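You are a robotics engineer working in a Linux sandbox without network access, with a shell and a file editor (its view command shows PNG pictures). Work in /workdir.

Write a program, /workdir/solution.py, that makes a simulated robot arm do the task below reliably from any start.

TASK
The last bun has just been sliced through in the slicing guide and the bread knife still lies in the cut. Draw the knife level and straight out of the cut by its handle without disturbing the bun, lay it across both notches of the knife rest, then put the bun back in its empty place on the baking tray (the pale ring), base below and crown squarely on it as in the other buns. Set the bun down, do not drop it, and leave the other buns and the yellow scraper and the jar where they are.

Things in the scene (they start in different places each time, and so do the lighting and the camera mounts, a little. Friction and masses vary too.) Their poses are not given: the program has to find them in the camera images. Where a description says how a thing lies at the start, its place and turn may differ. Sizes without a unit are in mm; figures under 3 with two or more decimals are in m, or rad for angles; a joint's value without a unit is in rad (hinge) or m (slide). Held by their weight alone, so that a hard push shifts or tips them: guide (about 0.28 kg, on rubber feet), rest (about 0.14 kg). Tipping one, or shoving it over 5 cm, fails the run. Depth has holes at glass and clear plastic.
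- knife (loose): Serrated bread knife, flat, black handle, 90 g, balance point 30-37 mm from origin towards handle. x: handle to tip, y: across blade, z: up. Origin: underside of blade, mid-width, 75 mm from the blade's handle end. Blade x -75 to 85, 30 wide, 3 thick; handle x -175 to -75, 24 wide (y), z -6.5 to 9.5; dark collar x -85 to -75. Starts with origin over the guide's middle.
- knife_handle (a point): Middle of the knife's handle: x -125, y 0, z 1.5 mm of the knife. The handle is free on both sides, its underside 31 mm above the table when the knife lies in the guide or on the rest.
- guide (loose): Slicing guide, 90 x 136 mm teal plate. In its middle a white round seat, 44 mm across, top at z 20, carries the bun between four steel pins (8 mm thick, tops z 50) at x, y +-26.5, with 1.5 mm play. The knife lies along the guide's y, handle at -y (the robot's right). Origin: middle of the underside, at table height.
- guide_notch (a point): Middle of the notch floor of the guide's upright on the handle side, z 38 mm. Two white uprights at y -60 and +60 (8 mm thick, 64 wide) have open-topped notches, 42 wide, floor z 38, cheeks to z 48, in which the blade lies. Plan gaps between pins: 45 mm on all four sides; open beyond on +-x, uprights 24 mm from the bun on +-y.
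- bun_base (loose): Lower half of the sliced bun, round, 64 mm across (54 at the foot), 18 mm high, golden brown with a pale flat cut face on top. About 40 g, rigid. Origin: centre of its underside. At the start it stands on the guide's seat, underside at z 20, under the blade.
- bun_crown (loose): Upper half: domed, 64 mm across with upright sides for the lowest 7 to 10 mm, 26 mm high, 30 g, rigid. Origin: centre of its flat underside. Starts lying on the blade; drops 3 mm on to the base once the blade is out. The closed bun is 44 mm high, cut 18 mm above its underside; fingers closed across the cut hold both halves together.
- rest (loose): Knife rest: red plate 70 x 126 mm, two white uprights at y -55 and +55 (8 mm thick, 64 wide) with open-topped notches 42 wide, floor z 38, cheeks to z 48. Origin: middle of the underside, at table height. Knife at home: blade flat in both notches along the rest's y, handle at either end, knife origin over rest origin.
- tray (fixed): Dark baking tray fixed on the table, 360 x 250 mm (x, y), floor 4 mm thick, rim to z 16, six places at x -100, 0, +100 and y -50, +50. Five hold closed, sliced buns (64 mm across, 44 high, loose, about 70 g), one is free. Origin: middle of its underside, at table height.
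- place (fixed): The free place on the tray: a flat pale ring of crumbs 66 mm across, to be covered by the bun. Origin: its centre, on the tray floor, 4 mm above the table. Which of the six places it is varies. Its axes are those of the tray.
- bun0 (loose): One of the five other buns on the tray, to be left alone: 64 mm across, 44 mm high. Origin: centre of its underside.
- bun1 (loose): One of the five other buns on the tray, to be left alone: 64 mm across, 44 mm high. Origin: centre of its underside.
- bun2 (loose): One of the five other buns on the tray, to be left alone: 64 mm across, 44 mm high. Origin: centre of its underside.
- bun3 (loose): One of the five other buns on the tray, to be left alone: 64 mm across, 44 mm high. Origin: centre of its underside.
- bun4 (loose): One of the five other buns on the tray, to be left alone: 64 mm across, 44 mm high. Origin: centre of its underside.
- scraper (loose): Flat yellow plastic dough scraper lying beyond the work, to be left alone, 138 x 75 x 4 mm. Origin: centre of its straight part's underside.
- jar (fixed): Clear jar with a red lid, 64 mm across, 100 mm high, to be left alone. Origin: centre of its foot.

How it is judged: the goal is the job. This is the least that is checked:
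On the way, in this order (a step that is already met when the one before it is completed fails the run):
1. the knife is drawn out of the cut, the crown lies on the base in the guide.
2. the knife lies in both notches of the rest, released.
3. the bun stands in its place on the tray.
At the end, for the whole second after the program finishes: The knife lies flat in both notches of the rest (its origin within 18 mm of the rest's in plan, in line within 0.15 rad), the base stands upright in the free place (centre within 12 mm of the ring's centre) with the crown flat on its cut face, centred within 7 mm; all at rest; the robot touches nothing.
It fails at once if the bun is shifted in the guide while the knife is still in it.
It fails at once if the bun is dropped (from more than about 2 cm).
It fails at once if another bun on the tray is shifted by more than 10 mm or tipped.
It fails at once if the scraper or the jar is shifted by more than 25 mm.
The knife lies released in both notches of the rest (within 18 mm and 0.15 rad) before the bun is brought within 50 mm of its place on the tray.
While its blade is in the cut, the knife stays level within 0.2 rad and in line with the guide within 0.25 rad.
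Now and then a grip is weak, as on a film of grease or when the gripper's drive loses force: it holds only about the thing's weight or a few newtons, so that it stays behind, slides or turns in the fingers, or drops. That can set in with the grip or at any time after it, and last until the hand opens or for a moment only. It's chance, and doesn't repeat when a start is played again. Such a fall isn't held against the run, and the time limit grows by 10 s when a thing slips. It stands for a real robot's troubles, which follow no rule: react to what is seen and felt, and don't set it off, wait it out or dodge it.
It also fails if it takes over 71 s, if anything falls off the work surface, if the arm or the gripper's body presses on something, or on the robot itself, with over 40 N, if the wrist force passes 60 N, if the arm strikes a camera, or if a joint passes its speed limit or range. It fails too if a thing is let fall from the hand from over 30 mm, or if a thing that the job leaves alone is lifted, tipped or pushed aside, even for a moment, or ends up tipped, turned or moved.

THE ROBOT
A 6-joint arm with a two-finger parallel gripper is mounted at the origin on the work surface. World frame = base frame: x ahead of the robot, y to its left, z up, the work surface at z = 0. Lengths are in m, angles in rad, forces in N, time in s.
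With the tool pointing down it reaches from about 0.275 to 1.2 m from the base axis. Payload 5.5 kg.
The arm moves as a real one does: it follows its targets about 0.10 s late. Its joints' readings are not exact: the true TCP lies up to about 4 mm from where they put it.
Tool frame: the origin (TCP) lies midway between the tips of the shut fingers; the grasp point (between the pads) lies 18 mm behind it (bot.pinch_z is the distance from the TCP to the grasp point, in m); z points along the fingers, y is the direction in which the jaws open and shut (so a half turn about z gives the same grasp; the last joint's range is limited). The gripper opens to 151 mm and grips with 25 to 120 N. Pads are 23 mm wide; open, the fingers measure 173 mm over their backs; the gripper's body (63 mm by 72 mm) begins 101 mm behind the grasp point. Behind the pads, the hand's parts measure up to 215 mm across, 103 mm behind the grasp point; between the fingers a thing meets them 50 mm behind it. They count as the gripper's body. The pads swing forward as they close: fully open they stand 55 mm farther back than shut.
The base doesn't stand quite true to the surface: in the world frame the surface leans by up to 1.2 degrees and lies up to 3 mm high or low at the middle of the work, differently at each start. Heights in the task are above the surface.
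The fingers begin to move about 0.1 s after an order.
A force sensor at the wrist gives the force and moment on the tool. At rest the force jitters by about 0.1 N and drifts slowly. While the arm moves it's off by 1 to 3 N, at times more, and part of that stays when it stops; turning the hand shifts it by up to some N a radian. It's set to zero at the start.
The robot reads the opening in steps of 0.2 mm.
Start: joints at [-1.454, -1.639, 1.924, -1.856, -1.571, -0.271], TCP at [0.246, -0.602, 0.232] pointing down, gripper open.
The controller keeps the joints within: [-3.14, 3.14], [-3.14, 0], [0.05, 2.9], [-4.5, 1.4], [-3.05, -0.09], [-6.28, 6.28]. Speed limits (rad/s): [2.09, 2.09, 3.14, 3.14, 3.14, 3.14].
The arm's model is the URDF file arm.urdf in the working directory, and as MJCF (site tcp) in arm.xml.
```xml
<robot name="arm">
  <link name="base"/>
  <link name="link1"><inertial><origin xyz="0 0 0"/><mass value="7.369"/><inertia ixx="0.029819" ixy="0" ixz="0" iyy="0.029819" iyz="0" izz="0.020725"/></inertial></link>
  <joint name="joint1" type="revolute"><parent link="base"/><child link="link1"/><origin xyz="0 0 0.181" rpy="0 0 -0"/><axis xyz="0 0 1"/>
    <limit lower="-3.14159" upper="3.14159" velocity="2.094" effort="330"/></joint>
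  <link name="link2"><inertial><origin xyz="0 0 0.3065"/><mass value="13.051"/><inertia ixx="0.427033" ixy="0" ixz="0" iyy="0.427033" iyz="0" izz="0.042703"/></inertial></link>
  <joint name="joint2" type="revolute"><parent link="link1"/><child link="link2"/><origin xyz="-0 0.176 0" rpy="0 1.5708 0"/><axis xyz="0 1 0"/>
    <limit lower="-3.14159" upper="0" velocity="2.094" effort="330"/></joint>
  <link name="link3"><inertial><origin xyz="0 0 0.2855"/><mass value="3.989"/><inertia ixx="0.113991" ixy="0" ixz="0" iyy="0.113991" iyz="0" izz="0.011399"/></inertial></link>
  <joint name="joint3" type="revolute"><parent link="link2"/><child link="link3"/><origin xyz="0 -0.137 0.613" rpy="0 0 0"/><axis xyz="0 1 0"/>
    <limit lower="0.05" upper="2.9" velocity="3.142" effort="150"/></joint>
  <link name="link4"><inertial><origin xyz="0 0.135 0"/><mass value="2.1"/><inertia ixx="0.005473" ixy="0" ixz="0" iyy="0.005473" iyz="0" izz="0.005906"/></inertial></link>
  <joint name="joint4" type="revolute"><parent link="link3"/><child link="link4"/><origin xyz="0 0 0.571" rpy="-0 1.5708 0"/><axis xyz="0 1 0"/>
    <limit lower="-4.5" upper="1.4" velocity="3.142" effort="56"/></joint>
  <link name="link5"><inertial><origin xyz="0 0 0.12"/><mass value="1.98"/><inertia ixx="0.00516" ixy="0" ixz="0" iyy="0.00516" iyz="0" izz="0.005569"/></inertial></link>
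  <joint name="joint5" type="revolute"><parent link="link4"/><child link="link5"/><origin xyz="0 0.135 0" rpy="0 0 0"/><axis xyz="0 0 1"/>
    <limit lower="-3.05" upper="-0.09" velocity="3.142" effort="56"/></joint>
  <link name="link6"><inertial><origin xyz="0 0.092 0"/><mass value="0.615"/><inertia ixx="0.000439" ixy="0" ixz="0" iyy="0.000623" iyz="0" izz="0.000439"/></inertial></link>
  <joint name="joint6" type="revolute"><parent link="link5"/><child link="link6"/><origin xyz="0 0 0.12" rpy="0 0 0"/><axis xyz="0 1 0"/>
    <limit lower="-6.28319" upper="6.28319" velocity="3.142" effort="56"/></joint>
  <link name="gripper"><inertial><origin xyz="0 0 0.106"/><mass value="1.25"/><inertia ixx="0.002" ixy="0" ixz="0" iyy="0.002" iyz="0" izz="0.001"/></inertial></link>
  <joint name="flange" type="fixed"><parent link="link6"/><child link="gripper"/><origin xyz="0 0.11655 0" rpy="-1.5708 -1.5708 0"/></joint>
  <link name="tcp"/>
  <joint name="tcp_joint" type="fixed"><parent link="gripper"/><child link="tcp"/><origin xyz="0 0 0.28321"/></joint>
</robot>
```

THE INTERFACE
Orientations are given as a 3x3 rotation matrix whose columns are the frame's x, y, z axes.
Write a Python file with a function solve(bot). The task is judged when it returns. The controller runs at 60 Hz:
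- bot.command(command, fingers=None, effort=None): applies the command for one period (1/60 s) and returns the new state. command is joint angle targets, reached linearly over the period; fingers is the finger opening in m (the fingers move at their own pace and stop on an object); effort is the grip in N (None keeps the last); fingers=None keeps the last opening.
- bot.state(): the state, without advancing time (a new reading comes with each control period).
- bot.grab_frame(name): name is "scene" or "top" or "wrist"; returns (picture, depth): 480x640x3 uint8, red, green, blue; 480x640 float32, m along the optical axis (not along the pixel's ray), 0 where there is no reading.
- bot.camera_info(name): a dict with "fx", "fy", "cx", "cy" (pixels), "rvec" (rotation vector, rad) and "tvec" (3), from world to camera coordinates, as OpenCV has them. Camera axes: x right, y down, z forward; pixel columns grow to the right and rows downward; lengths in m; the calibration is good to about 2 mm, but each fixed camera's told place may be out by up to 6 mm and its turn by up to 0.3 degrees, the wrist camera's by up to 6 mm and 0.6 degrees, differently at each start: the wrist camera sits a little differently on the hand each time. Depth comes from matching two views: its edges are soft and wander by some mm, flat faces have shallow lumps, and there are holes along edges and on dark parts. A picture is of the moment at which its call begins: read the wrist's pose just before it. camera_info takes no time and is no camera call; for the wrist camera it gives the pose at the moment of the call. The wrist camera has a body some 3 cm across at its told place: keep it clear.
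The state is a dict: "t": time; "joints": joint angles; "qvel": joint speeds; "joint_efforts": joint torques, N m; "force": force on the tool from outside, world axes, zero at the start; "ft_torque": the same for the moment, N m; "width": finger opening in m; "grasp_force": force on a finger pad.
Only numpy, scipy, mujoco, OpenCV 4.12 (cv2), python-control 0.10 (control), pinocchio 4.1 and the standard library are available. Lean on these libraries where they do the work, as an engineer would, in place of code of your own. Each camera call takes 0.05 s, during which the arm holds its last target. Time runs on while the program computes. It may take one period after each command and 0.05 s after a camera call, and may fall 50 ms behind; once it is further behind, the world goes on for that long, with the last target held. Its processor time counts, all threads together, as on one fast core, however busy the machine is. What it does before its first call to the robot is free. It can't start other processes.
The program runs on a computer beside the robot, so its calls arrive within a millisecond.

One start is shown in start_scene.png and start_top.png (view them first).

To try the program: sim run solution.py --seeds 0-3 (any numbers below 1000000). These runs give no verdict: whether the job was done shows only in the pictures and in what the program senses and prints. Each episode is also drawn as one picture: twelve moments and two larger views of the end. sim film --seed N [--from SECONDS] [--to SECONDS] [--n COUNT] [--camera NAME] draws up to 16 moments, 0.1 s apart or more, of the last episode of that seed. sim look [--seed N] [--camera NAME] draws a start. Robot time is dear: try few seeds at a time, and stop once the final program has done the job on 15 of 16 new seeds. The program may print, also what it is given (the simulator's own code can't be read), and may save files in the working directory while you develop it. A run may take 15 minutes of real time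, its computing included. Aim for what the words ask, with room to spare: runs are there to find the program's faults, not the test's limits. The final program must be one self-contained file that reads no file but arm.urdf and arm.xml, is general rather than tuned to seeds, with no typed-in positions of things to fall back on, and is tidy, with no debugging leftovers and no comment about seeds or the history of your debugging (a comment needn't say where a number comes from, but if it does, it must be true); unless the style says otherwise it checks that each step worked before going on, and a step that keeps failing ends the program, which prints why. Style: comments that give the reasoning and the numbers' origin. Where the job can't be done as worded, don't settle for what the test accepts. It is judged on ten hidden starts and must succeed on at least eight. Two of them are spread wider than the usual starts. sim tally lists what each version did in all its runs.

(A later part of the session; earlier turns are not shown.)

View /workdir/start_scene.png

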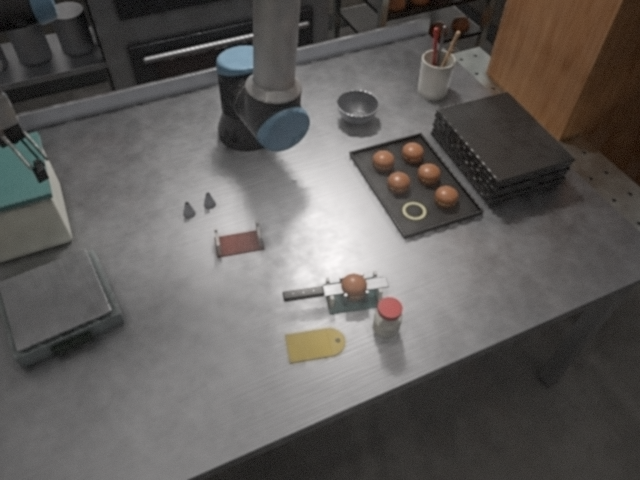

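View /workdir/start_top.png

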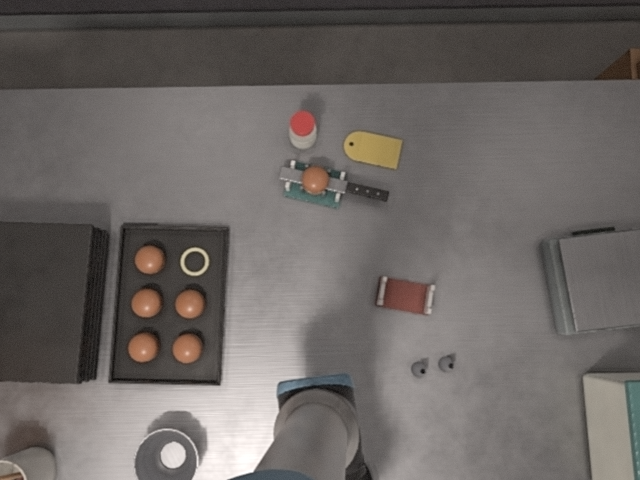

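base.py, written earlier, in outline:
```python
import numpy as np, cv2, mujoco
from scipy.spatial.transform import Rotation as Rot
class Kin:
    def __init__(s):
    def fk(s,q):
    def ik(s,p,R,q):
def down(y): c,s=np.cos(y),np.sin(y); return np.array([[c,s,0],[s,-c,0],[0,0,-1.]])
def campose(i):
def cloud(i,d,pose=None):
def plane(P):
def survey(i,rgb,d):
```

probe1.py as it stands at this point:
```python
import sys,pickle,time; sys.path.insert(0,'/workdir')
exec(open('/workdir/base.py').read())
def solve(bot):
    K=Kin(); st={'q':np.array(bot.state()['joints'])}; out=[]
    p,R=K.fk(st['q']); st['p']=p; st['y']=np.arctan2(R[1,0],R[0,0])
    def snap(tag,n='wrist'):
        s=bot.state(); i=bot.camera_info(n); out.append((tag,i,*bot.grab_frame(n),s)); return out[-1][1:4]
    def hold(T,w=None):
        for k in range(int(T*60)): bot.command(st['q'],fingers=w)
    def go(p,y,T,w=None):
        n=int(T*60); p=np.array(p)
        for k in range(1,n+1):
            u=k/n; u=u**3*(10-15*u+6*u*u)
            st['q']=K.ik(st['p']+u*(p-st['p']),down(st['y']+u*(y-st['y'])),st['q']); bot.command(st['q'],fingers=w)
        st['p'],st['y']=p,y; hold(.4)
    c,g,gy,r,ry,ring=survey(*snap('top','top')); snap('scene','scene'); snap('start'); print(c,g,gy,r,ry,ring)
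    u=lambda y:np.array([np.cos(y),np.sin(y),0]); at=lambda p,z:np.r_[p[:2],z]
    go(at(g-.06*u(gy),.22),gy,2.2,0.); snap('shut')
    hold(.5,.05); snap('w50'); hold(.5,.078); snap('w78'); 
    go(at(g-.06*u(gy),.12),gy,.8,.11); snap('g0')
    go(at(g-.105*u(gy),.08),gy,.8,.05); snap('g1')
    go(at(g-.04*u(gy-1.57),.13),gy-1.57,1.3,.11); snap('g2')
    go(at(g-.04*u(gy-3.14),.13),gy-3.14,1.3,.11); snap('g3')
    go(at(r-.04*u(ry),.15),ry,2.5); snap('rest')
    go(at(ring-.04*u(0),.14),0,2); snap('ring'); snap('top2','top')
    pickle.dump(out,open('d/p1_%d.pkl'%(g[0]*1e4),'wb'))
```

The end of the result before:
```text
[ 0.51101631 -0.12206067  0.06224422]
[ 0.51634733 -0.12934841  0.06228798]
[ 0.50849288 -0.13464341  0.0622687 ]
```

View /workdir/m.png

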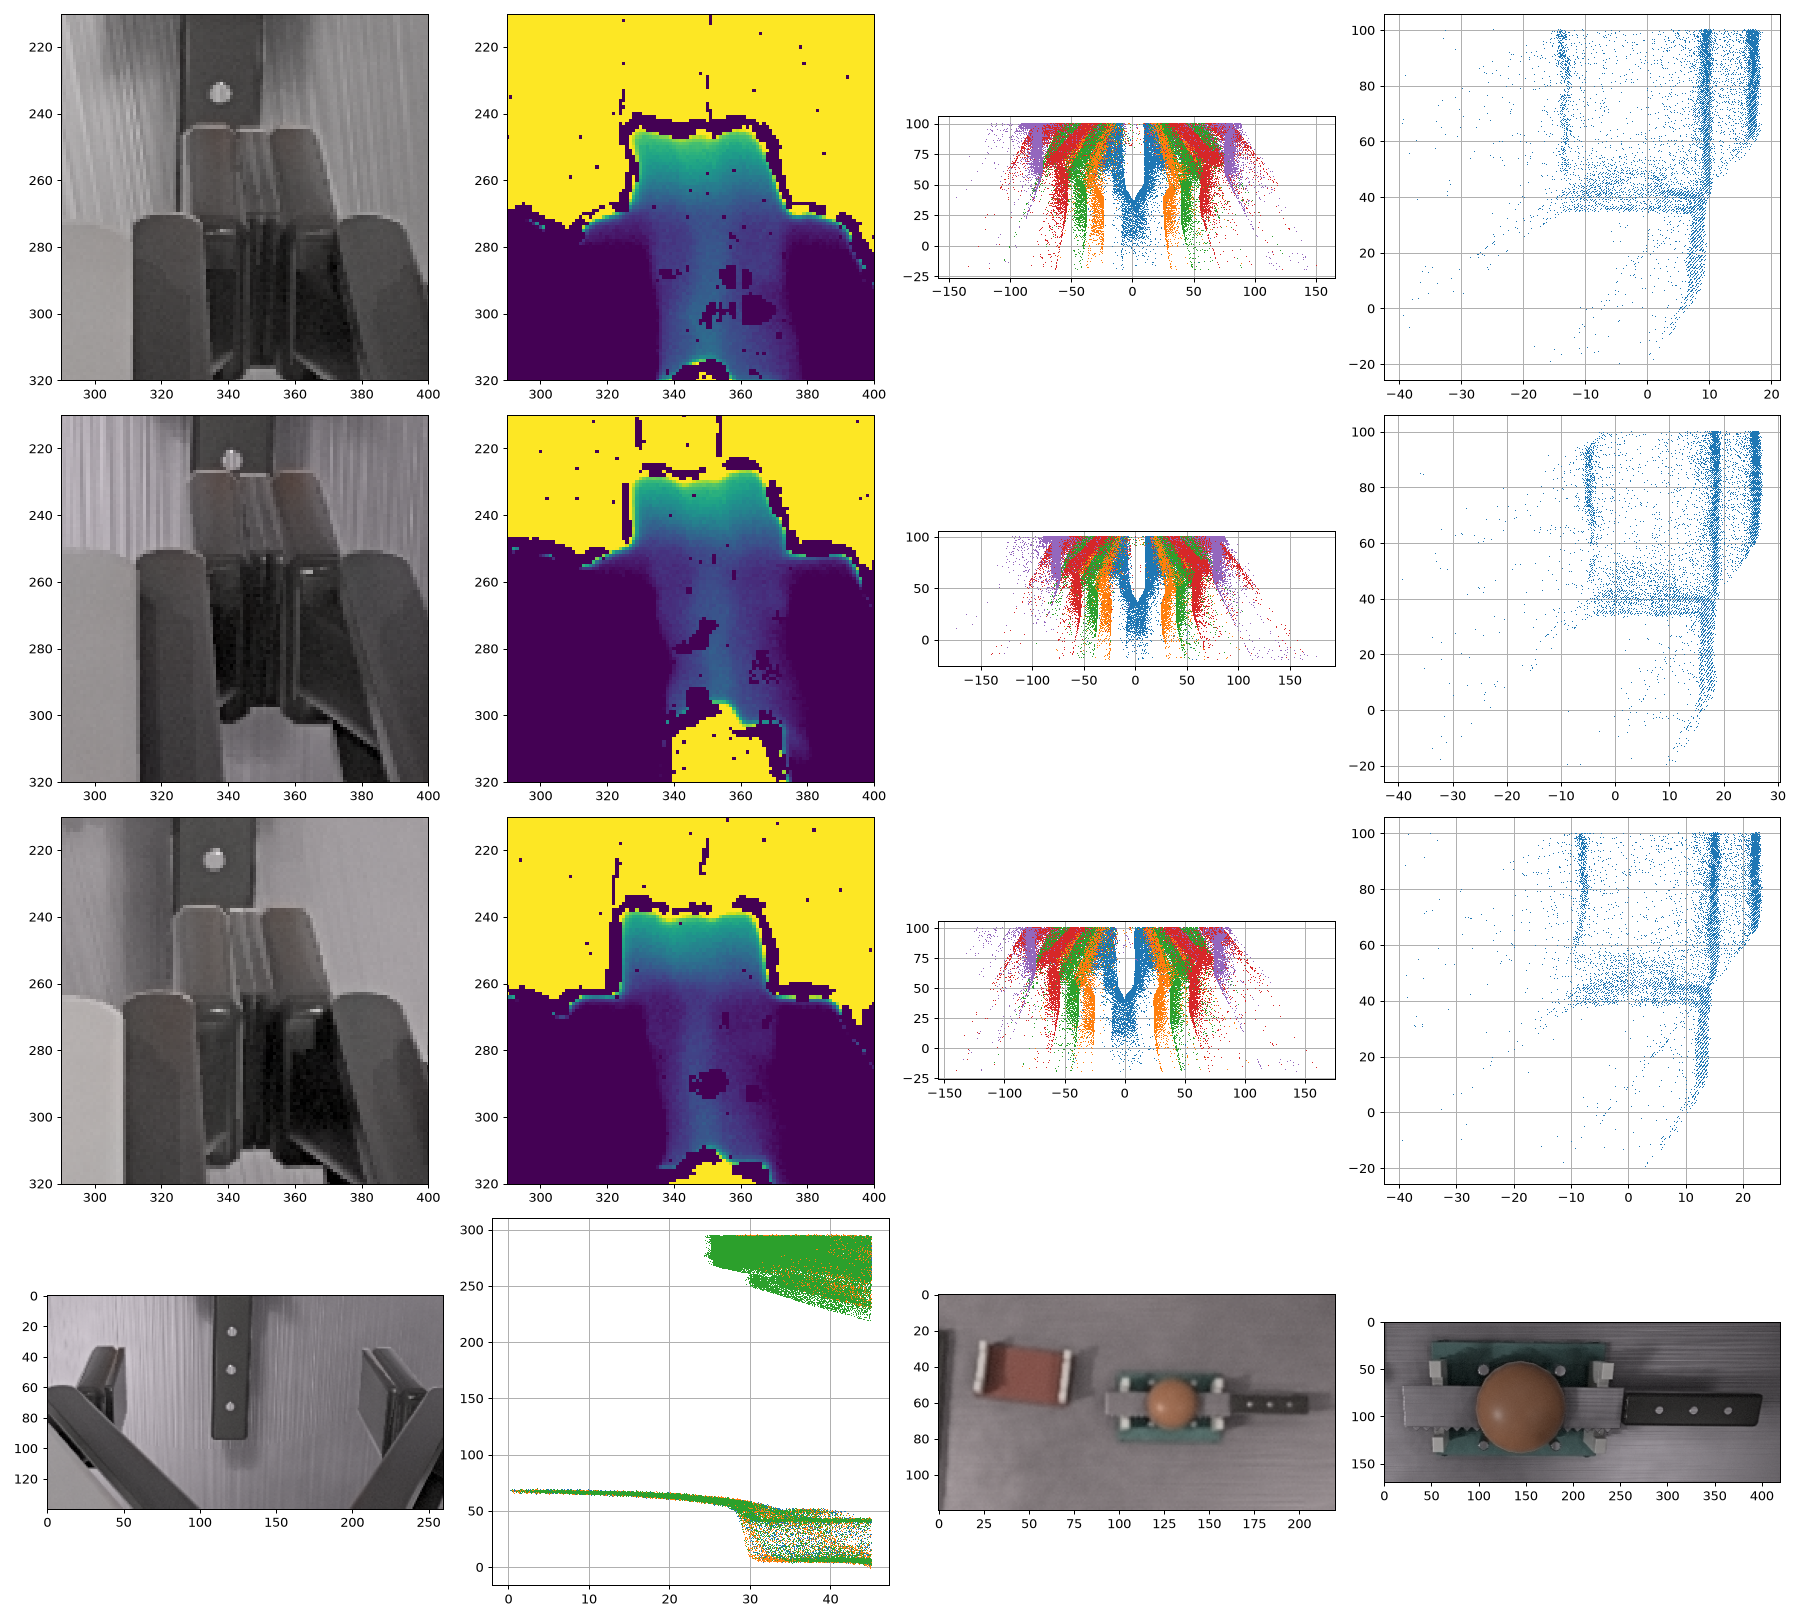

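```bash
cd /workdir; cat > v3.py <<'E'
import pickle,cv2,numpy as np,glob
from base import *
import matplotlib.pyplot as plt
np.set_printoptions(precision=2,suppress=True,linewidth=170)
K=Kin()
def tplane(P,rgb):
    S=cv2.cvtColor(rgb,cv2.COLOR_RGB2HSV)[...,1]
    P=P[(abs(P[...,2])<.03)&(S<60)][::3]; A=np.c_[P[:,:2],np.ones(len(P))]; k=np.ones(len(P),bool)
    for t in (.008,.004,.002,.0015,.0015,.0015):
        c=np.linalg.lstsq(A[k],P[k,2],rcond=None)[0]; k=abs(A@c-P[:,2])<t
    return c
def dome(P,rgb,g,rmax):
    H,S,V=cv2.split(cv2.cvtColor(rgb,cv2.COLOR_RGB2HSV))
    Q=P[(np.linalg.norm(P[...,:2]-g[:2],axis=2)<.045)&(P[...,2]>.052)&(P[...,2]<.09)]; c=Q[:,:2].mean(0)
    from scipy.optimize import least_squares
    x=np.r_[c*1e3,67,17.]; Q=Q*1e3
    for _ in range(3):
        q=Q[np.hypot(*(Q[:,:2]-x[:2]).T)<rmax]
        def f(x): return x[2]-x[3]*(1-np.sqrt(np.clip(1-((q[:,:2]-x[:2])**2).sum(1)/32**2,1e-3,1)))-q[:,2]
        r=least_squares(f,x); x=r.x
    return x,r.fun.std()
fig,ax=plt.subplots(3,3,figsize=(20,14))
for r,f in enumerate(sorted(glob.glob('d/p1*'))):
    o={x[0]:x[1:] for x in pickle.load(open(f,'rb'))}
    g=survey(*o['top'][:3])[1]
    # tilt
    A=[];b=[]
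    for k in('g0','g3'):
        i,rgb,d,s=o[k]; p,R=K.fk(s['joints']); c=tplane(cloud(i,d)+(d==0)[...,None],rgb); n=np.r_[-c[:2],1]; n/=np.linalg.norm(n); A.append((R,n))
    n=A[0][1]+A[1][1]; n/=np.linalg.norm(n); w=A[0][0].T@np.cross(A[0][1],n); print('tilt',np.degrees(w),'slope',-n[:2]*1e3)
    dR=Rot.from_rotvec(w).as_matrix()
    def cl(k,t=np.zeros(3)):
        i,rgb,d,s=o[k]; p,R=K.fk(s['joints']); c,Rc=campose(i); return cloud(i,d,(c+R@t,R@dR@R.T@Rc))+(d==0)[...,None],rgb,p,R
    for rm in (22,27):
        x0=dome(*cl('g0')[:2],g,rm)[0]; x3=dome(*cl('g3')[:2],g,rm)[0]
        t=cl('g0')[3].T@np.r_[(x3-x0)[:2]/2e3,0]; print('t',t*1e3)
    for k in ('shut','g0','g1','g2','g3','rest','ring','start'):
        P,rgb,p,R=cl(k,t); c=tplane(P,rgb); print(k,c[:2]*1e3,round(c@np.r_[p[:2],1]*1e3,2),p[:2]*1e3,dome(P,rgb,g,27) if k[0]=='g' or k=='shut' else '')
    for j,k in enumerate(('shut','w50','g0','g3')):
        P,rgb,p,R=cl(k,t); T=(P.reshape(-1,3)-p)@R*1e3; T=T[(T[:,2]>-170)&(T[:,2]<20)&(abs(T[:,0])<40)]
        L=T[(T[:,0]>16)&(T[:,0]<26)&(T[:,2]>-110)]; xl=np.median(L[:,0]); L=T[abs(T[:,0]-xl)<1.5]
        w=o[k][3]['width']*1e3; ret=80-np.sqrt(6400-(w/2+.5)**2)
        C=T[(abs(T[:,0])<7)&(T[:,2]>-62-ret)&(T[:,2]<-25-ret)&(abs(T[:,1])<w/2+14)]
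        print(k,'xl',round(xl,2),'ymid',np.percentile(L[:,1],[2,98]).mean().round(2),'zend',np.percentile(L[:,2],[99.5,98])+ret,'carrier',len(C),np.percentile(C[:,2],[25,50,75])+ret)
        if j==0: ax[r,0].plot(T[:,0],-T[:,2],',');ax[r,0].grid()
        if j in(1,2): ax[r,j].scatter(T[:,1],-T[:,2],c=T[:,0],s=1,vmin=-12,vmax=32,cmap='turbo');ax[r,j].grid()
plt.tight_layout(); plt.savefig('m.png',dpi=80)
E
python v3.py
```

View /workdir/m.png

```text
tilt [ 0.23  0.05 -0.  ] slope [10.97 10.18]
t [ 3.93 -0.64  0.  ]
t [ 4.01 -0.53  0.  ]
shut [11.03 10.08] -3.7 [ 417.52 -161.15] (array([ 429.46, -104.18,   64.58,   20.23]), np.float64(0.8238036086890901))
g0 [11.02 10.19] -3.42 [ 417.51 -161.15] (array([ 428.61, -104.01,   64.8 ,   19.46]), np.float64(0.7499939830213259))
g1 [10.65  9.54] -3.88 [ 410.61 -205.61] (array([ 428.84, -103.86,   64.8 ,   19.83]), np.float64(0.7296197762906428))
g2 [11.44  9.53] -2.91 [387.17 -95.76] (array([ 428.62, -104.35,   65.01,   19.28]), np.float64(0.7535768743320621))
g3 [10.96 10.19] -2.08 [432.77 -62.33] (array([ 428.61, -104.01,   64.98,   19.53]), np.float64(0.7517053946492862))
rest [12.01 12.05] -1.87 [ 595.01 -131.01] 
ring [25.21 18.46] 6.13 [307.91 377.7 ] 
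start [6.2 4.6] -9.49 [ 245.79 -601.74] 
shut xl 21.02 ymid -0.53 zend [-63.38 -68.46] carrier 1099 [-47.21 -42.53 -38.83]
w50 xl 20.93 ymid -0.82 zend [-63.53 -68.24] carrier 1086 [-48.16 -39.74 -35.42]
g0 xl 20.85 ymid -0.9 zend [-62.79 -66.91] carrier 1335 [-52.46 -49.02 -34.22]
g3 xl 20.9 ymid -0.8 zend [-62.57 -66.64] carrier 1270 [-52.33 -49.07 -34.58]
tilt [ 0.01  0.02 -0.  ] slope [ 7.46 13.85]
t [-4.58 -1.83  0.  ]
t [-4.71 -1.74  0.  ]
shut [ 7.46 13.83] -3.18 [ 504.23 -186.53] (array([ 511.41, -127.95,   64.67,   19.96]), np.float64(0.9355797233744646))
g0 [ 7.42 13.85] -3.61 [ 504.24 -186.52] (array([ 510.12, -127.56,   64.24,   20.12]), np.float64(0.7325988106184462))
g1 [ 7.15 13.25] -4.47 [ 503.57 -231.52] (array([ 510.22, -128.36,   63.95,   19.52]), np.float64(0.7510423707958834))
g2 [ 7.75 13.38] -2.76 [ 465.12 -125.97] (array([ 509.95, -127.96,   64.5 ,   19.28]), np.float64(0.7532676387999513))
g3 [ 7.41 13.9 ] -1.98 [505.65 -86.54] (array([ 510.11, -127.56,   64.52,   19.77]), np.float64(0.7421350047239921))
rest [ 8.5  16.85] 0.13 [543.38  25.79] 
ring [13.49 23.34] 4.11 [292.55 260.2 ] 
start [2.08 7.96] -9.41 [ 245.79 -601.76] 
shut xl 21.08 ymid -0.59 zend [-62.27 -67.2 ] carrier 1155 [-46.64 -41.26 -37.89]
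w50 xl 21.09 ymid -0.7 zend [-62.24 -67.2 ] carrier 918 [-45.07 -38.65 -34.19]
g0 xl 20.98 ymid -1.14 zend [-61.39 -65.26] carrier 932 [-51.48 -47.5  -32.76]
g3 xl 21.1 ymid -1.28 zend [-61.48 -65.61] carrier 951 [-51.75 -47.69 -32.08]
tilt [-0.29  0.22 -0.  ] slope [28.07  4.04]
t [-1.64 -0.97 -0.  ]
t [-1.78 -0.74 -0.  ]
shut [28.14  4.1 ] 1.7 [551.55 -96.45] (array([571.  , -33.55,  69.73,  20.06]), np.float64(0.8693031793932842))
g0 [28.09  4.04] 1.63 [551.56 -96.43] (array([570.3 , -33.57,  69.68,  19.72]), np.float64(0.7584962919217897))
g1 [27.96  3.52] 1.13 [ 541.41 -140.29] (array([570.22, -34.26,  69.56,  19.78]), np.float64(0.7511388797807848))
g2 [28.94  3.89] 1.35 [526.09 -29.  ] (array([570.08, -33.56,  69.86,  19.79]), np.float64(0.7561609446617912))
g3 [28.08  3.99] 2.68 [574.04   0.99] (array([570.3 , -33.57,  69.71,  20.07]), np.float64(0.7882667969599424))
rest [28.32  4.79] 5.08 [694.37 -93.35] 
ring [36.64 14.13] 3.14 [472.41 269.43] 
start [22.57 -3.66] -6.65 [ 245.78 -601.75] 
shut xl 20.75 ymid -0.33 zend [-67.26 -72.61] carrier 1141 [-50.19 -45.75 -42.74]
w50 xl 20.86 ymid -0.44 zend [-66.85 -71.82] carrier 896 [-44.84 -40.92 -37.12]
g0 xl 20.83 ymid -0.38 zend [-66.04 -70.11] carrier 1430 [-54.5  -47.68 -33.4 ]
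g3 xl 20.87 ymid -0.47 zend [-66.17 -70.07] carrier 1496 [-54.75 -49.45 -34.46]
```

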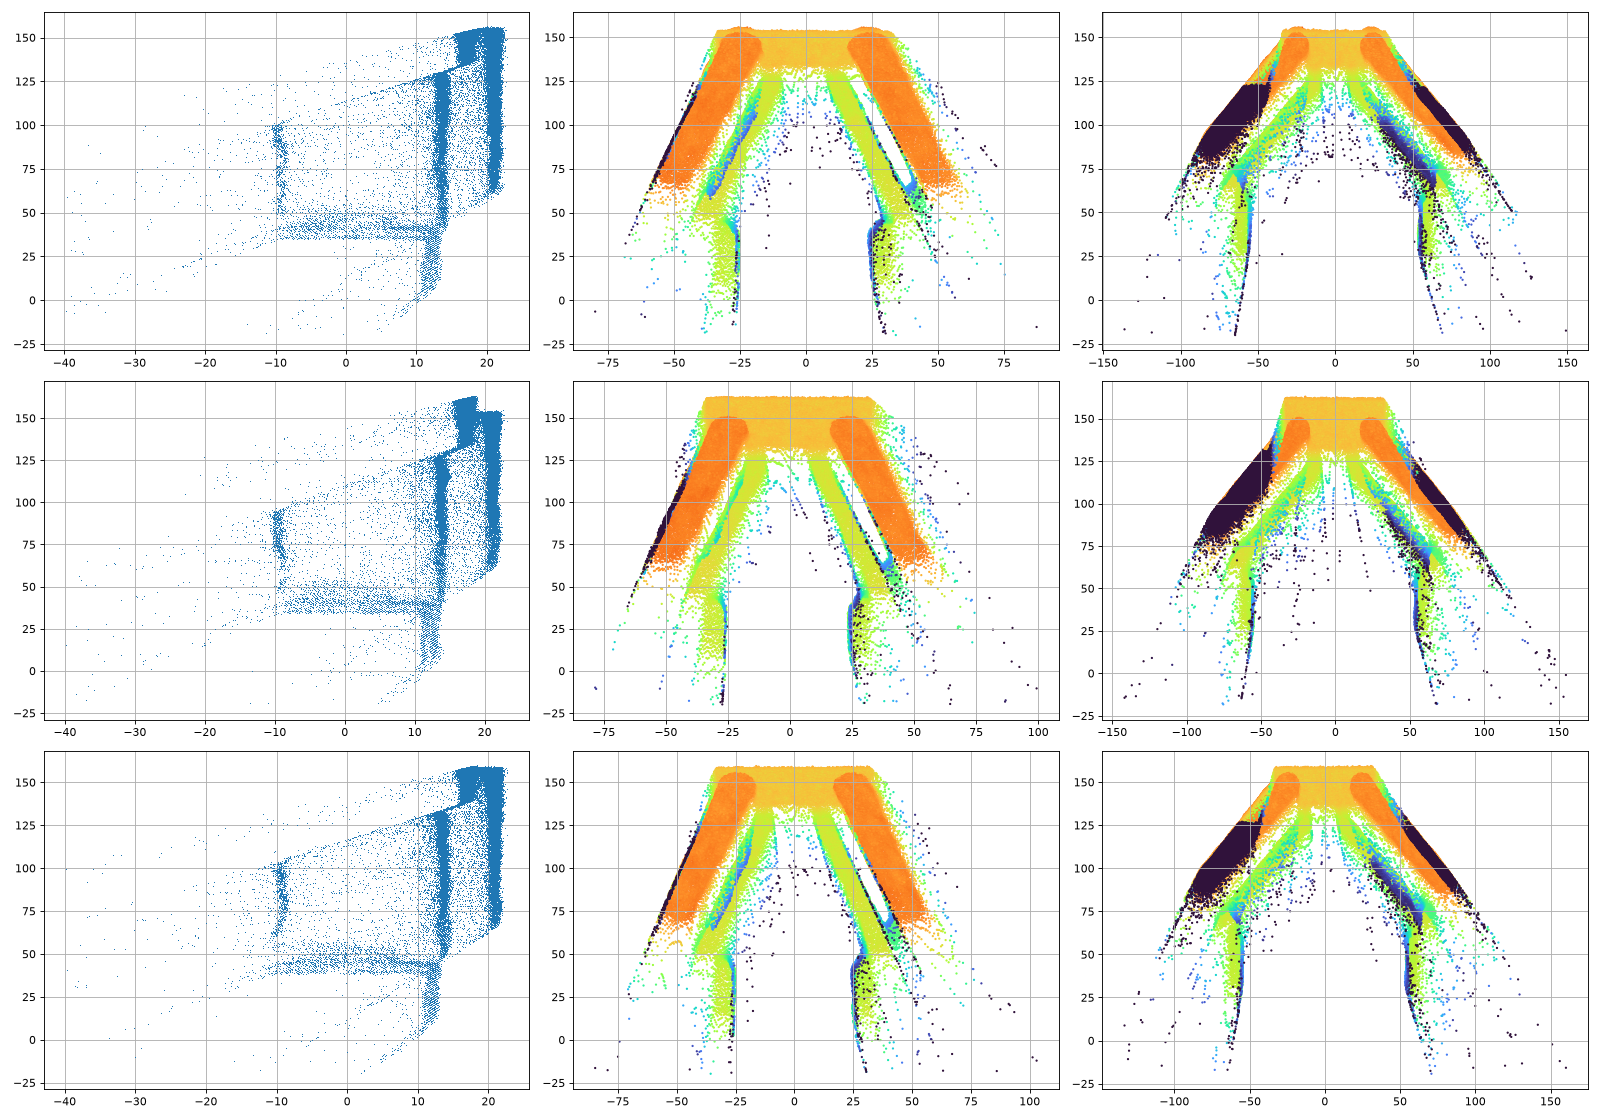

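```bash
cd /workdir; cat > probe2.py <<'E'
import sys,pickle,time
exec(open('/workdir/base.py').read())
def solve(bot):
    K=Kin(); st={'q':np.array(bot.state()['joints'])}; out=[]; log=[]
    p,R=K.fk(st['q']); st['p']=p; st['y']=np.arctan2(R[1,0],R[0,0])
    def snap(tag,n='wrist'):
        s=bot.state(); i=bot.camera_info(n); out.append((tag,i,*bot.grab_frame(n),s)); return out[-1][1:4]
    def cmd(w=None):
        s=bot.command(st['q'],fingers=w); log.append((s['t'],K.fk(st['q'])[0][2],K.fk(s['joints'])[0][2],*s['force'],*s['ft_torque'])); return s
    def hold(T,w=None):
        for k in range(int(T*60)): cmd(w)
    def go(p,y,T,w=None):
        n=int(T*60); p=np.array(p)
        for k in range(1,n+1):
            u=k/n; u=u**3*(10-15*u+6*u*u)
            st['q']=K.ik(st['p']+u*(p-st['p']),down(st['y']+u*(y-st['y'])),st['q']); cmd(w)
        st['p'],st['y']=p,y; hold(.4)
    c,g,gy,r,ry,ring=survey(*snap('top','top'))
    u=lambda y:np.array([np.cos(y),np.sin(y),0]); at=lambda p,z:np.r_[p[:2],z]
    go(at(g,.13),gy-np.pi,1.8,.11); snap('g3')
    go(at(g,.13),gy,2.4,.11); snap('g0')
    go(at(g-.24*u(gy),.10),gy,1,0.); i,rgb,d=snap('shut'); P=cloud(i,d); z=plane(P[d>.1][::7])@np.r_[st['p'][:2],1]
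    go(at(st['p'],z+.012),gy,.9); snap('low'); f0=np.mean([l[5] for l in log[-10:]])
    for k in range(240):
        st['p'][2]-=.008/60; st['q']=K.ik(st['p'],down(gy),st['q']); s=cmd()
        if s['force'][2]-f0>3: break
    hold(.4); snap('touch'); go(st['p']+[0,0,.03],gy,.5)
    out.append(('log',np.array(log)))
    pickle.dump(out,open('d/p2_%d.pkl'%(g[0]*1e4),'wb'))
E
sim run probe2.py --seeds 7,8
cat > v4.py <<'E'
exec(open('v3.py').read().split('fig,ax')[0])
fig,ax=plt.subplots(2,3,figsize=(20,10))
for r,f in enumerate(sorted(glob.glob('d/p2*'))):
    o={x[0]:x[1:] for x in pickle.load(open(f,'rb'))}
    g=survey(*o['top'][:3])[1]; A=[]
    for k in('g0','g3'):
        i,rgb,d,s=o[k]; p,R=K.fk(s['joints']); c=tplane(cloud(i,d)+(d==0)[...,None],rgb); n=np.r_[-c[:2],1]; n/=np.linalg.norm(n); A.append((R,n))
    n=A[0][1]+A[1][1]; n/=np.linalg.norm(n); w=A[0][0].T@np.cross(A[0][1],n); dR=Rot.from_rotvec(w).as_matrix()
    def cl(k,t=np.zeros(3)):
        i,rgb,d,s=o[k]; p,R=K.fk(s['joints']); c,Rc=campose(i); return cloud(i,d,(c+R@t,R@dR@R.T@Rc))+(d==0)[...,None],rgb,p,R
    x0=dome(*cl('g0')[:2],g,27)[0]; x3=dome(*cl('g3')[:2],g,27)[0]; t=cl('g0')[3].T@np.r_[(x3-x0)[:2]/2e3,0]; print(np.degrees(w),t*1e3)
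    for k in ('g0','g3','shut','low','touch'):
        P,rgb,p,R=cl(k,t); T=(P.reshape(-1,3)-p)@R*1e3; T=T[(T[:,2]>-170)&(T[:,2]<20)&(abs(T[:,0])<40)]
        L=T[(T[:,0]>16)&(T[:,0]<26)&(T[:,2]>-110)]; xl=np.median(L[:,0]); L=T[abs(T[:,0]-xl)<1.5]; c=tplane(P,rgb)
        print(k,xl,np.percentile(L[:,1],[2,98]).mean(),'z98',np.percentile(L[:,2],98),'roll',np.degrees(np.polyfit(L[:,1],L[:,0],1)[0]),'table',c@np.r_[p[:2],1]*1e3,'tcp',p[2]*1e3)
    l=o['log'][0]; ax[r,0].plot(l[:,0],l[:,3:6]); m=l[:,0]>l[-1,0]-3.5; ax[r,1].plot(l[m,1]*1e3,l[m,5],'.-',l[m,2]*1e3,l[m,5],'.-'); ax[r,1].set_xlim(l[:,1].min()*1e3-1,l[:,1].min()*1e3+8); ax[r,2].plot(l[:,0],l[:,6:9]); ax[r,1].grid()
plt.tight_layout(); plt.savefig('m.png',dpi=80)
E
python v4.py
```

View /workdir/m.png

```text
seed 7: ran (12.45 s)
  peaks (forces smoothed over 0.04 s; joint_speed as a share of its limit): {'wrist_N': 27.29, 'joint_speed': 0.77}
seed 8: ran (12.23 s)
  peaks (forces smoothed over 0.04 s; joint_speed as a share of its limit): {'wrist_N': 25.01, 'joint_speed': 0.77}
seed 7 drawn, picture: /workdir/pics/film_6_7.png
seed 8 drawn, picture: /workdir/pics/film_6_8.png
2 run
[ 0.06  0.36 -0.01] [-1.59  1.96 -0.  ]
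g0 20.64536103556042 -0.11423366179182892 z98 -91.07792595008786 roll 0.35808977232864186 table 1.115699948166099 tcp 130.00335193311295
g3 20.6593854335595 -0.07391106559860816 z98 -90.91106200513391 roll 0.36506425922708335 table 1.0987415113896548 tcp 130.00907864123312
shut 20.732874751019388 -0.2254821267599212 z98 -70.6066370615876 roll 0.4078021814535998 table -2.8758466318954685 tcp 99.99167551163868
low 20.729007023485487 -12.319670475395 z98 13.974954432470252 roll 0.10638796070654266 table -2.922740031680034 tcp 9.715245056989009
touch 20.735425884611455 -12.31745249239981 z98 -0.20933485692012463 roll 0.13397210617020397 table -2.98560842673758 tcp -4.4728637706954455
[0.29 0.12 0.  ] [ 1.16  2.84 -0.  ]
g0 21.160616473776276 -0.6139746549187777 z98 -90.03266182536025 roll -0.1668706457215573 table 1.6746320597445623 tcp 129.9858724624357
g3 21.271837071079283 -0.7356496181942873 z98 -90.2208772667777 roll -0.17761997099009944 table 1.677563243957179 tcp 129.99655311632097
shut 21.21229847774823 -0.11864392126913437 z98 -69.23562348864381 roll -0.21140971470526027 table 2.8309627572512333 tcp 100.01353672494717
low 21.183883212086236 -12.373038621745458 z98 12.68885601709593 roll -0.045952094656389886 table 3.2618997794969102 tcp 15.07361446492178
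touch 21.18586401699021 -12.157451386501954 z98 0.29238216461887306 roll -0.07055545422465269 table 3.2515799981164335 tcp 2.691160130307846
```

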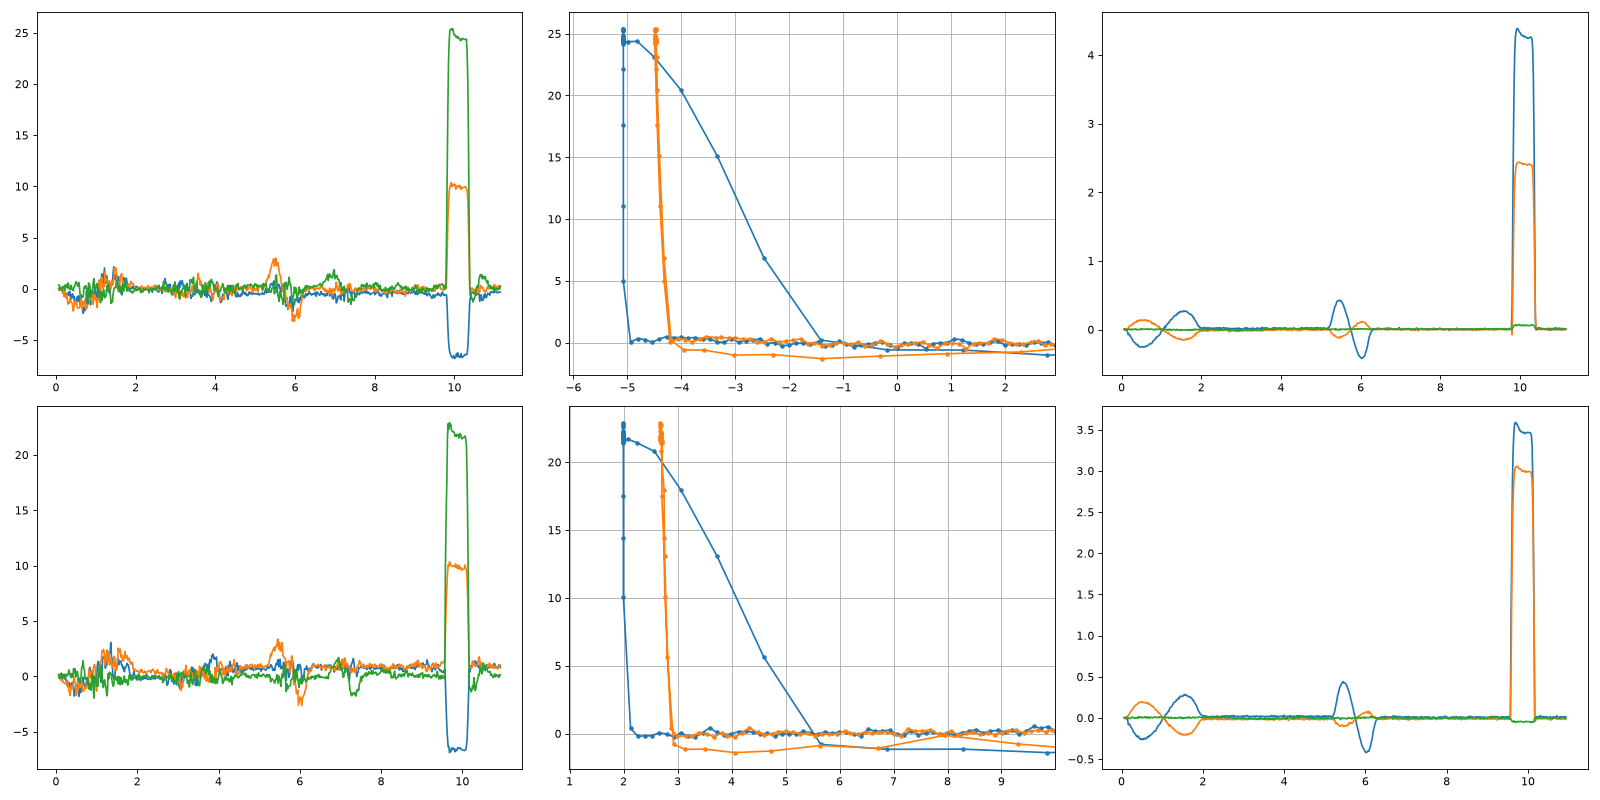

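```bash
cd /workdir; cat > v5.py <<'E'
import pickle,cv2,numpy as np,glob
from base import *
for f in sorted(glob.glob('d/p[12]*')):
    o={x[0]:x[1:] for x in pickle.load(open(f,'rb'))}
    c,g,gy,r,ry,ring=survey(*o['top'][:3])
    for k in ('top','g0','rest','ring'):
        if k not in o: continue
        i,rgb,d=o[k][:3]; P=cloud(i,d); h=P[...,2]-P[...,0]*c[0]-P[...,1]*c[1]-c[2]; hsv=cv2.cvtColor(rgb,cv2.COLOR_RGB2HSV).astype(int); hsv[...,0]=(hsv[...,0]+20)%180-20
        D=lambda p:np.linalg.norm(P[...,:2]-p[:2],axis=2)
        u=np.array([np.cos(gy),np.sin(gy),0]);v=np.array([-u[1],u[0],0])
        ms=dict(bun=(D(g)<.02)&(h<.08),rest=(D(r)<.025)&(h<.02),ring=(abs(D(ring)-.03)<.008)&(hsv[...,2]>130)&(h<.02),tray=(D(ring)<.015)&(h<.02),handle=(D(g-.112*u)<.005)&(h<.06)&(h>.035),teal=(D(g)<.06)&(h<.02)&(abs(hsv[...,0]-88)<25),table=(abs(h)<.003)&(D(g)<.2))
        print(f[2:9],k,' '.join(n+str(np.percentile(hsv[m&(d>0)],[5,95],axis=0).astype(int).T.tolist()).replace(' ','') for n,m in ms.items() if (m&(d>0)).sum()>5))
    i,rgb,d=o['top'][:3]; P=cloud(i,d); h=P[...,2]-P[...,0]*c[0]-P[...,1]*c[1]-c[2]
import matplotlib.pyplot as plt
fig,ax=plt.subplots(2,1,figsize=(14,16)); m=d>0
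ax[0].scatter(-P[m,1],P[m,0],c=h[m],s=2,vmin=-.01,vmax=.03,cmap='turbo'); plt.colorbar(ax[1].scatter(-P[m,1],P[m,0],c=h[m],s=2,vmin=0,vmax=.2,cmap='turbo'))
for a in ax: a.set_aspect(1); a.set_ylim(0,1.05); a.set_xlim(-.8,.8); a.grid()
plt.tight_layout(); plt.savefig('m.png',dpi=80)
E
python v5.py
```

View /workdir/m.png

```text
p1_4267 top bun[[10,11],[95,134],[117,167]] rest[[4,5],[113,125],[99,119]] ring[[20,22],[43,51],[139,195]] tray[[11,15],[27,33],[66,75]] handle[[10,15],[27,34],[47,56]] teal[[68,84],[18,65],[37,95]] table[[9,13],[18,24],[92,131]]
p1_4267 g0 bun[[10,11],[71,122],[161,212]] rest[[3,4],[97,104],[92,148]] handle[[0,15],[3,11],[69,160]] teal[[87,90],[11,67],[43,136]] table[[-15,89],[3,99],[86,164]]
p1_4267 rest bun[[10,11],[94,123],[166,202]] rest[[3,4],[102,108],[108,161]] teal[[85,90],[18,79],[32,147]] table[[-15,89],[3,106],[70,187]]
p1_4267 ring ring[[25,30],[19,43],[169,255]] tray[[0,10],[7,10],[100,107]]
p1_5051 top bun[[10,11],[103,127],[137,174]] rest[[4,4],[105,113],[124,135]] ring[[21,23],[39,48],[139,210]] tray[[10,15],[20,24],[81,93]] handle[[9,12],[21,24],[53,62]] teal[[75,90],[8,63],[42,110]] table[[-11,-5],[15,19],[105,142]]
p1_5051 g0 bun[[10,11],[94,120],[147,185]] handle[[0,15],[6,11],[69,89]] teal[[87,99],[20,67],[42,132]] table[[89,150],[10,61],[71,165]]
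p1_5051 rest rest[[3,4],[98,104],[149,154]] teal[[87,101],[19,84],[30,105]] table[[3,150],[10,102],[93,155]]
p1_5051 ring ring[[24,25],[33,50],[167,209]] tray[[0,15],[7,11],[64,72]] table[[144,150],[9,13],[99,120]]
p1_5650 top bun[[10,11],[96,129],[117,167]] rest[[4,5],[104,113],[110,120]] ring[[22,23],[38,47],[136,189]] tray[[10,15],[21,26],[65,74]] handle[[7,13],[18,25],[47,57]] teal[[75,86],[12,60],[39,95]] table[[0,5],[14,23],[82,153]]
p1_5650 g0 bun[[11,11],[97,119],[148,209]] rest[[3,4],[93,98],[158,166]] handle[[0,15],[3,7],[75,86]] teal[[86,93],[18,68],[56,147]] table[[-20,158],[7,9],[143,190]]
p1_5650 rest bun[[11,11],[103,119],[148,202]] rest[[3,4],[95,101],[159,166]] handle[[-10,15],[4,8],[64,137]] teal[[85,91],[22,81],[36,150]] table[[-18,158],[7,10],[121,170]]
p1_5650 ring ring[[25,30],[23,44],[185,255]] tray[[10,20],[4,7],[113,119]] table[[-20,158],[6,9],[150,187]]
p2_4843 top bun[[10,11],[96,129],[107,155]] rest[[3,4],[90,99],[119,127]] ring[[21,23],[39,45],[136,180]] tray[[6,12],[17,25],[52,62]] handle[[8,15],[19,24],[44,53]] teal[[70,88],[13,64],[33,95]] table[[10,15],[11,16],[79,139]]
p2_4843 g0 bun[[11,11],[98,121],[145,193]] handle[[15,30],[3,7],[75,81]] teal[[80,89],[9,76],[55,134]] table[[45,60],[2,4],[142,166]]
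p2_5820 top bun[[10,11],[109,135],[98,114]] rest[[4,5],[111,123],[84,94]] ring[[21,23],[44,48],[131,141]] tray[[8,18],[25,43],[30,43]] handle[[8,15],[21,31],[40,49]] teal[[70,85],[11,62],[33,73]] table[[0,18],[8,83],[87,140]]
p2_5820 g0 bun[[10,11],[81,121],[114,147]] rest[[3,4],[81,98],[103,114]] handle[[0,15],[4,9],[55,63]] teal[[86,101],[15,87],[29,117]] table[[114,128],[6,10],[81,206]]
```

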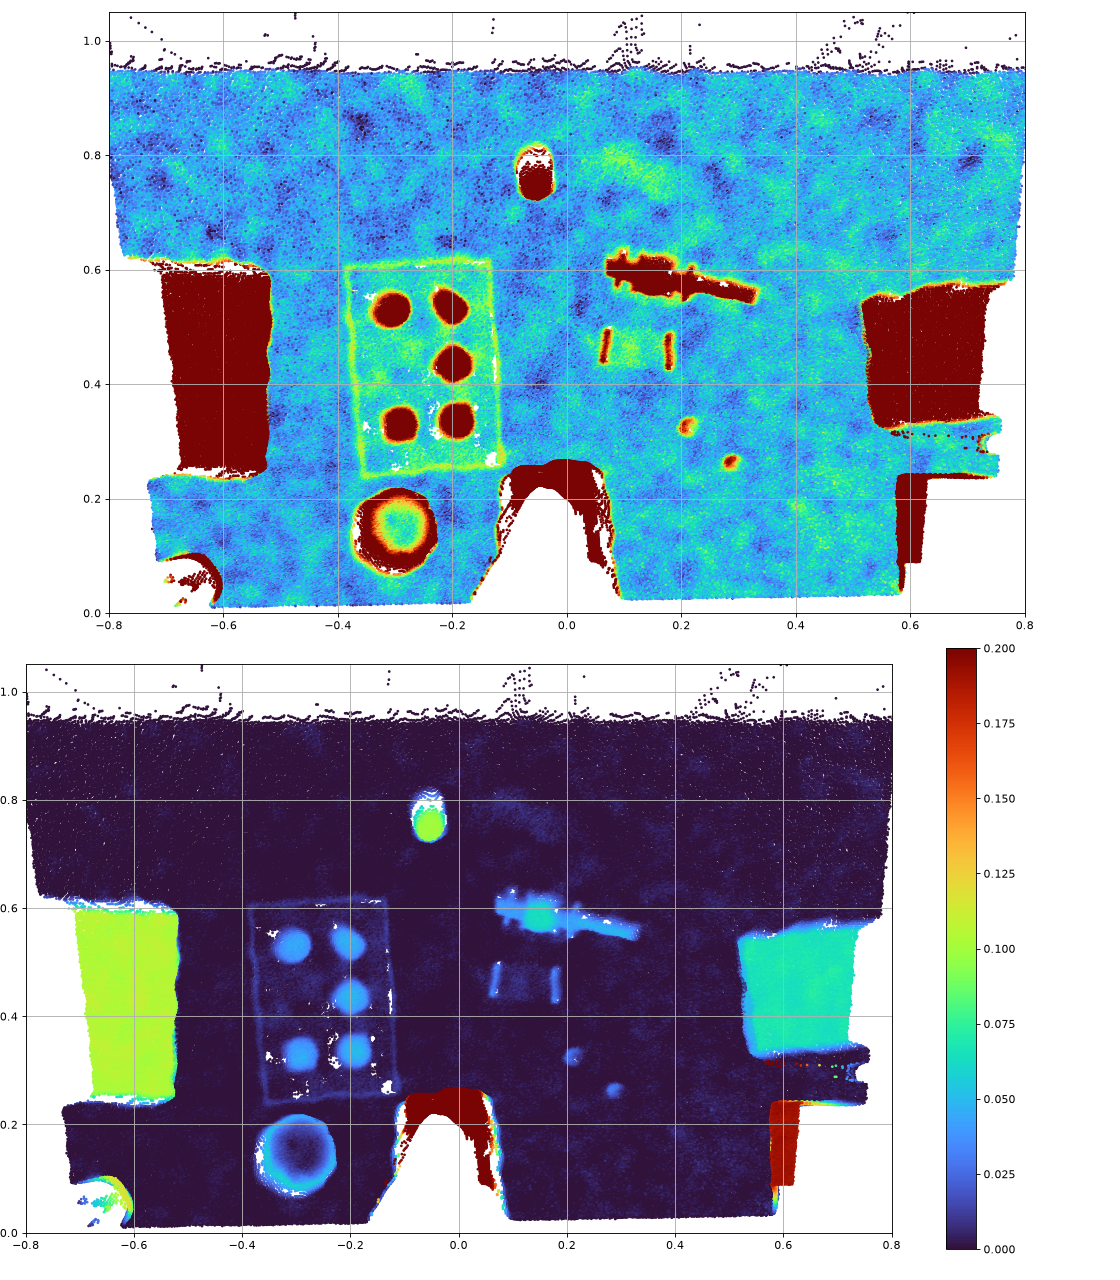

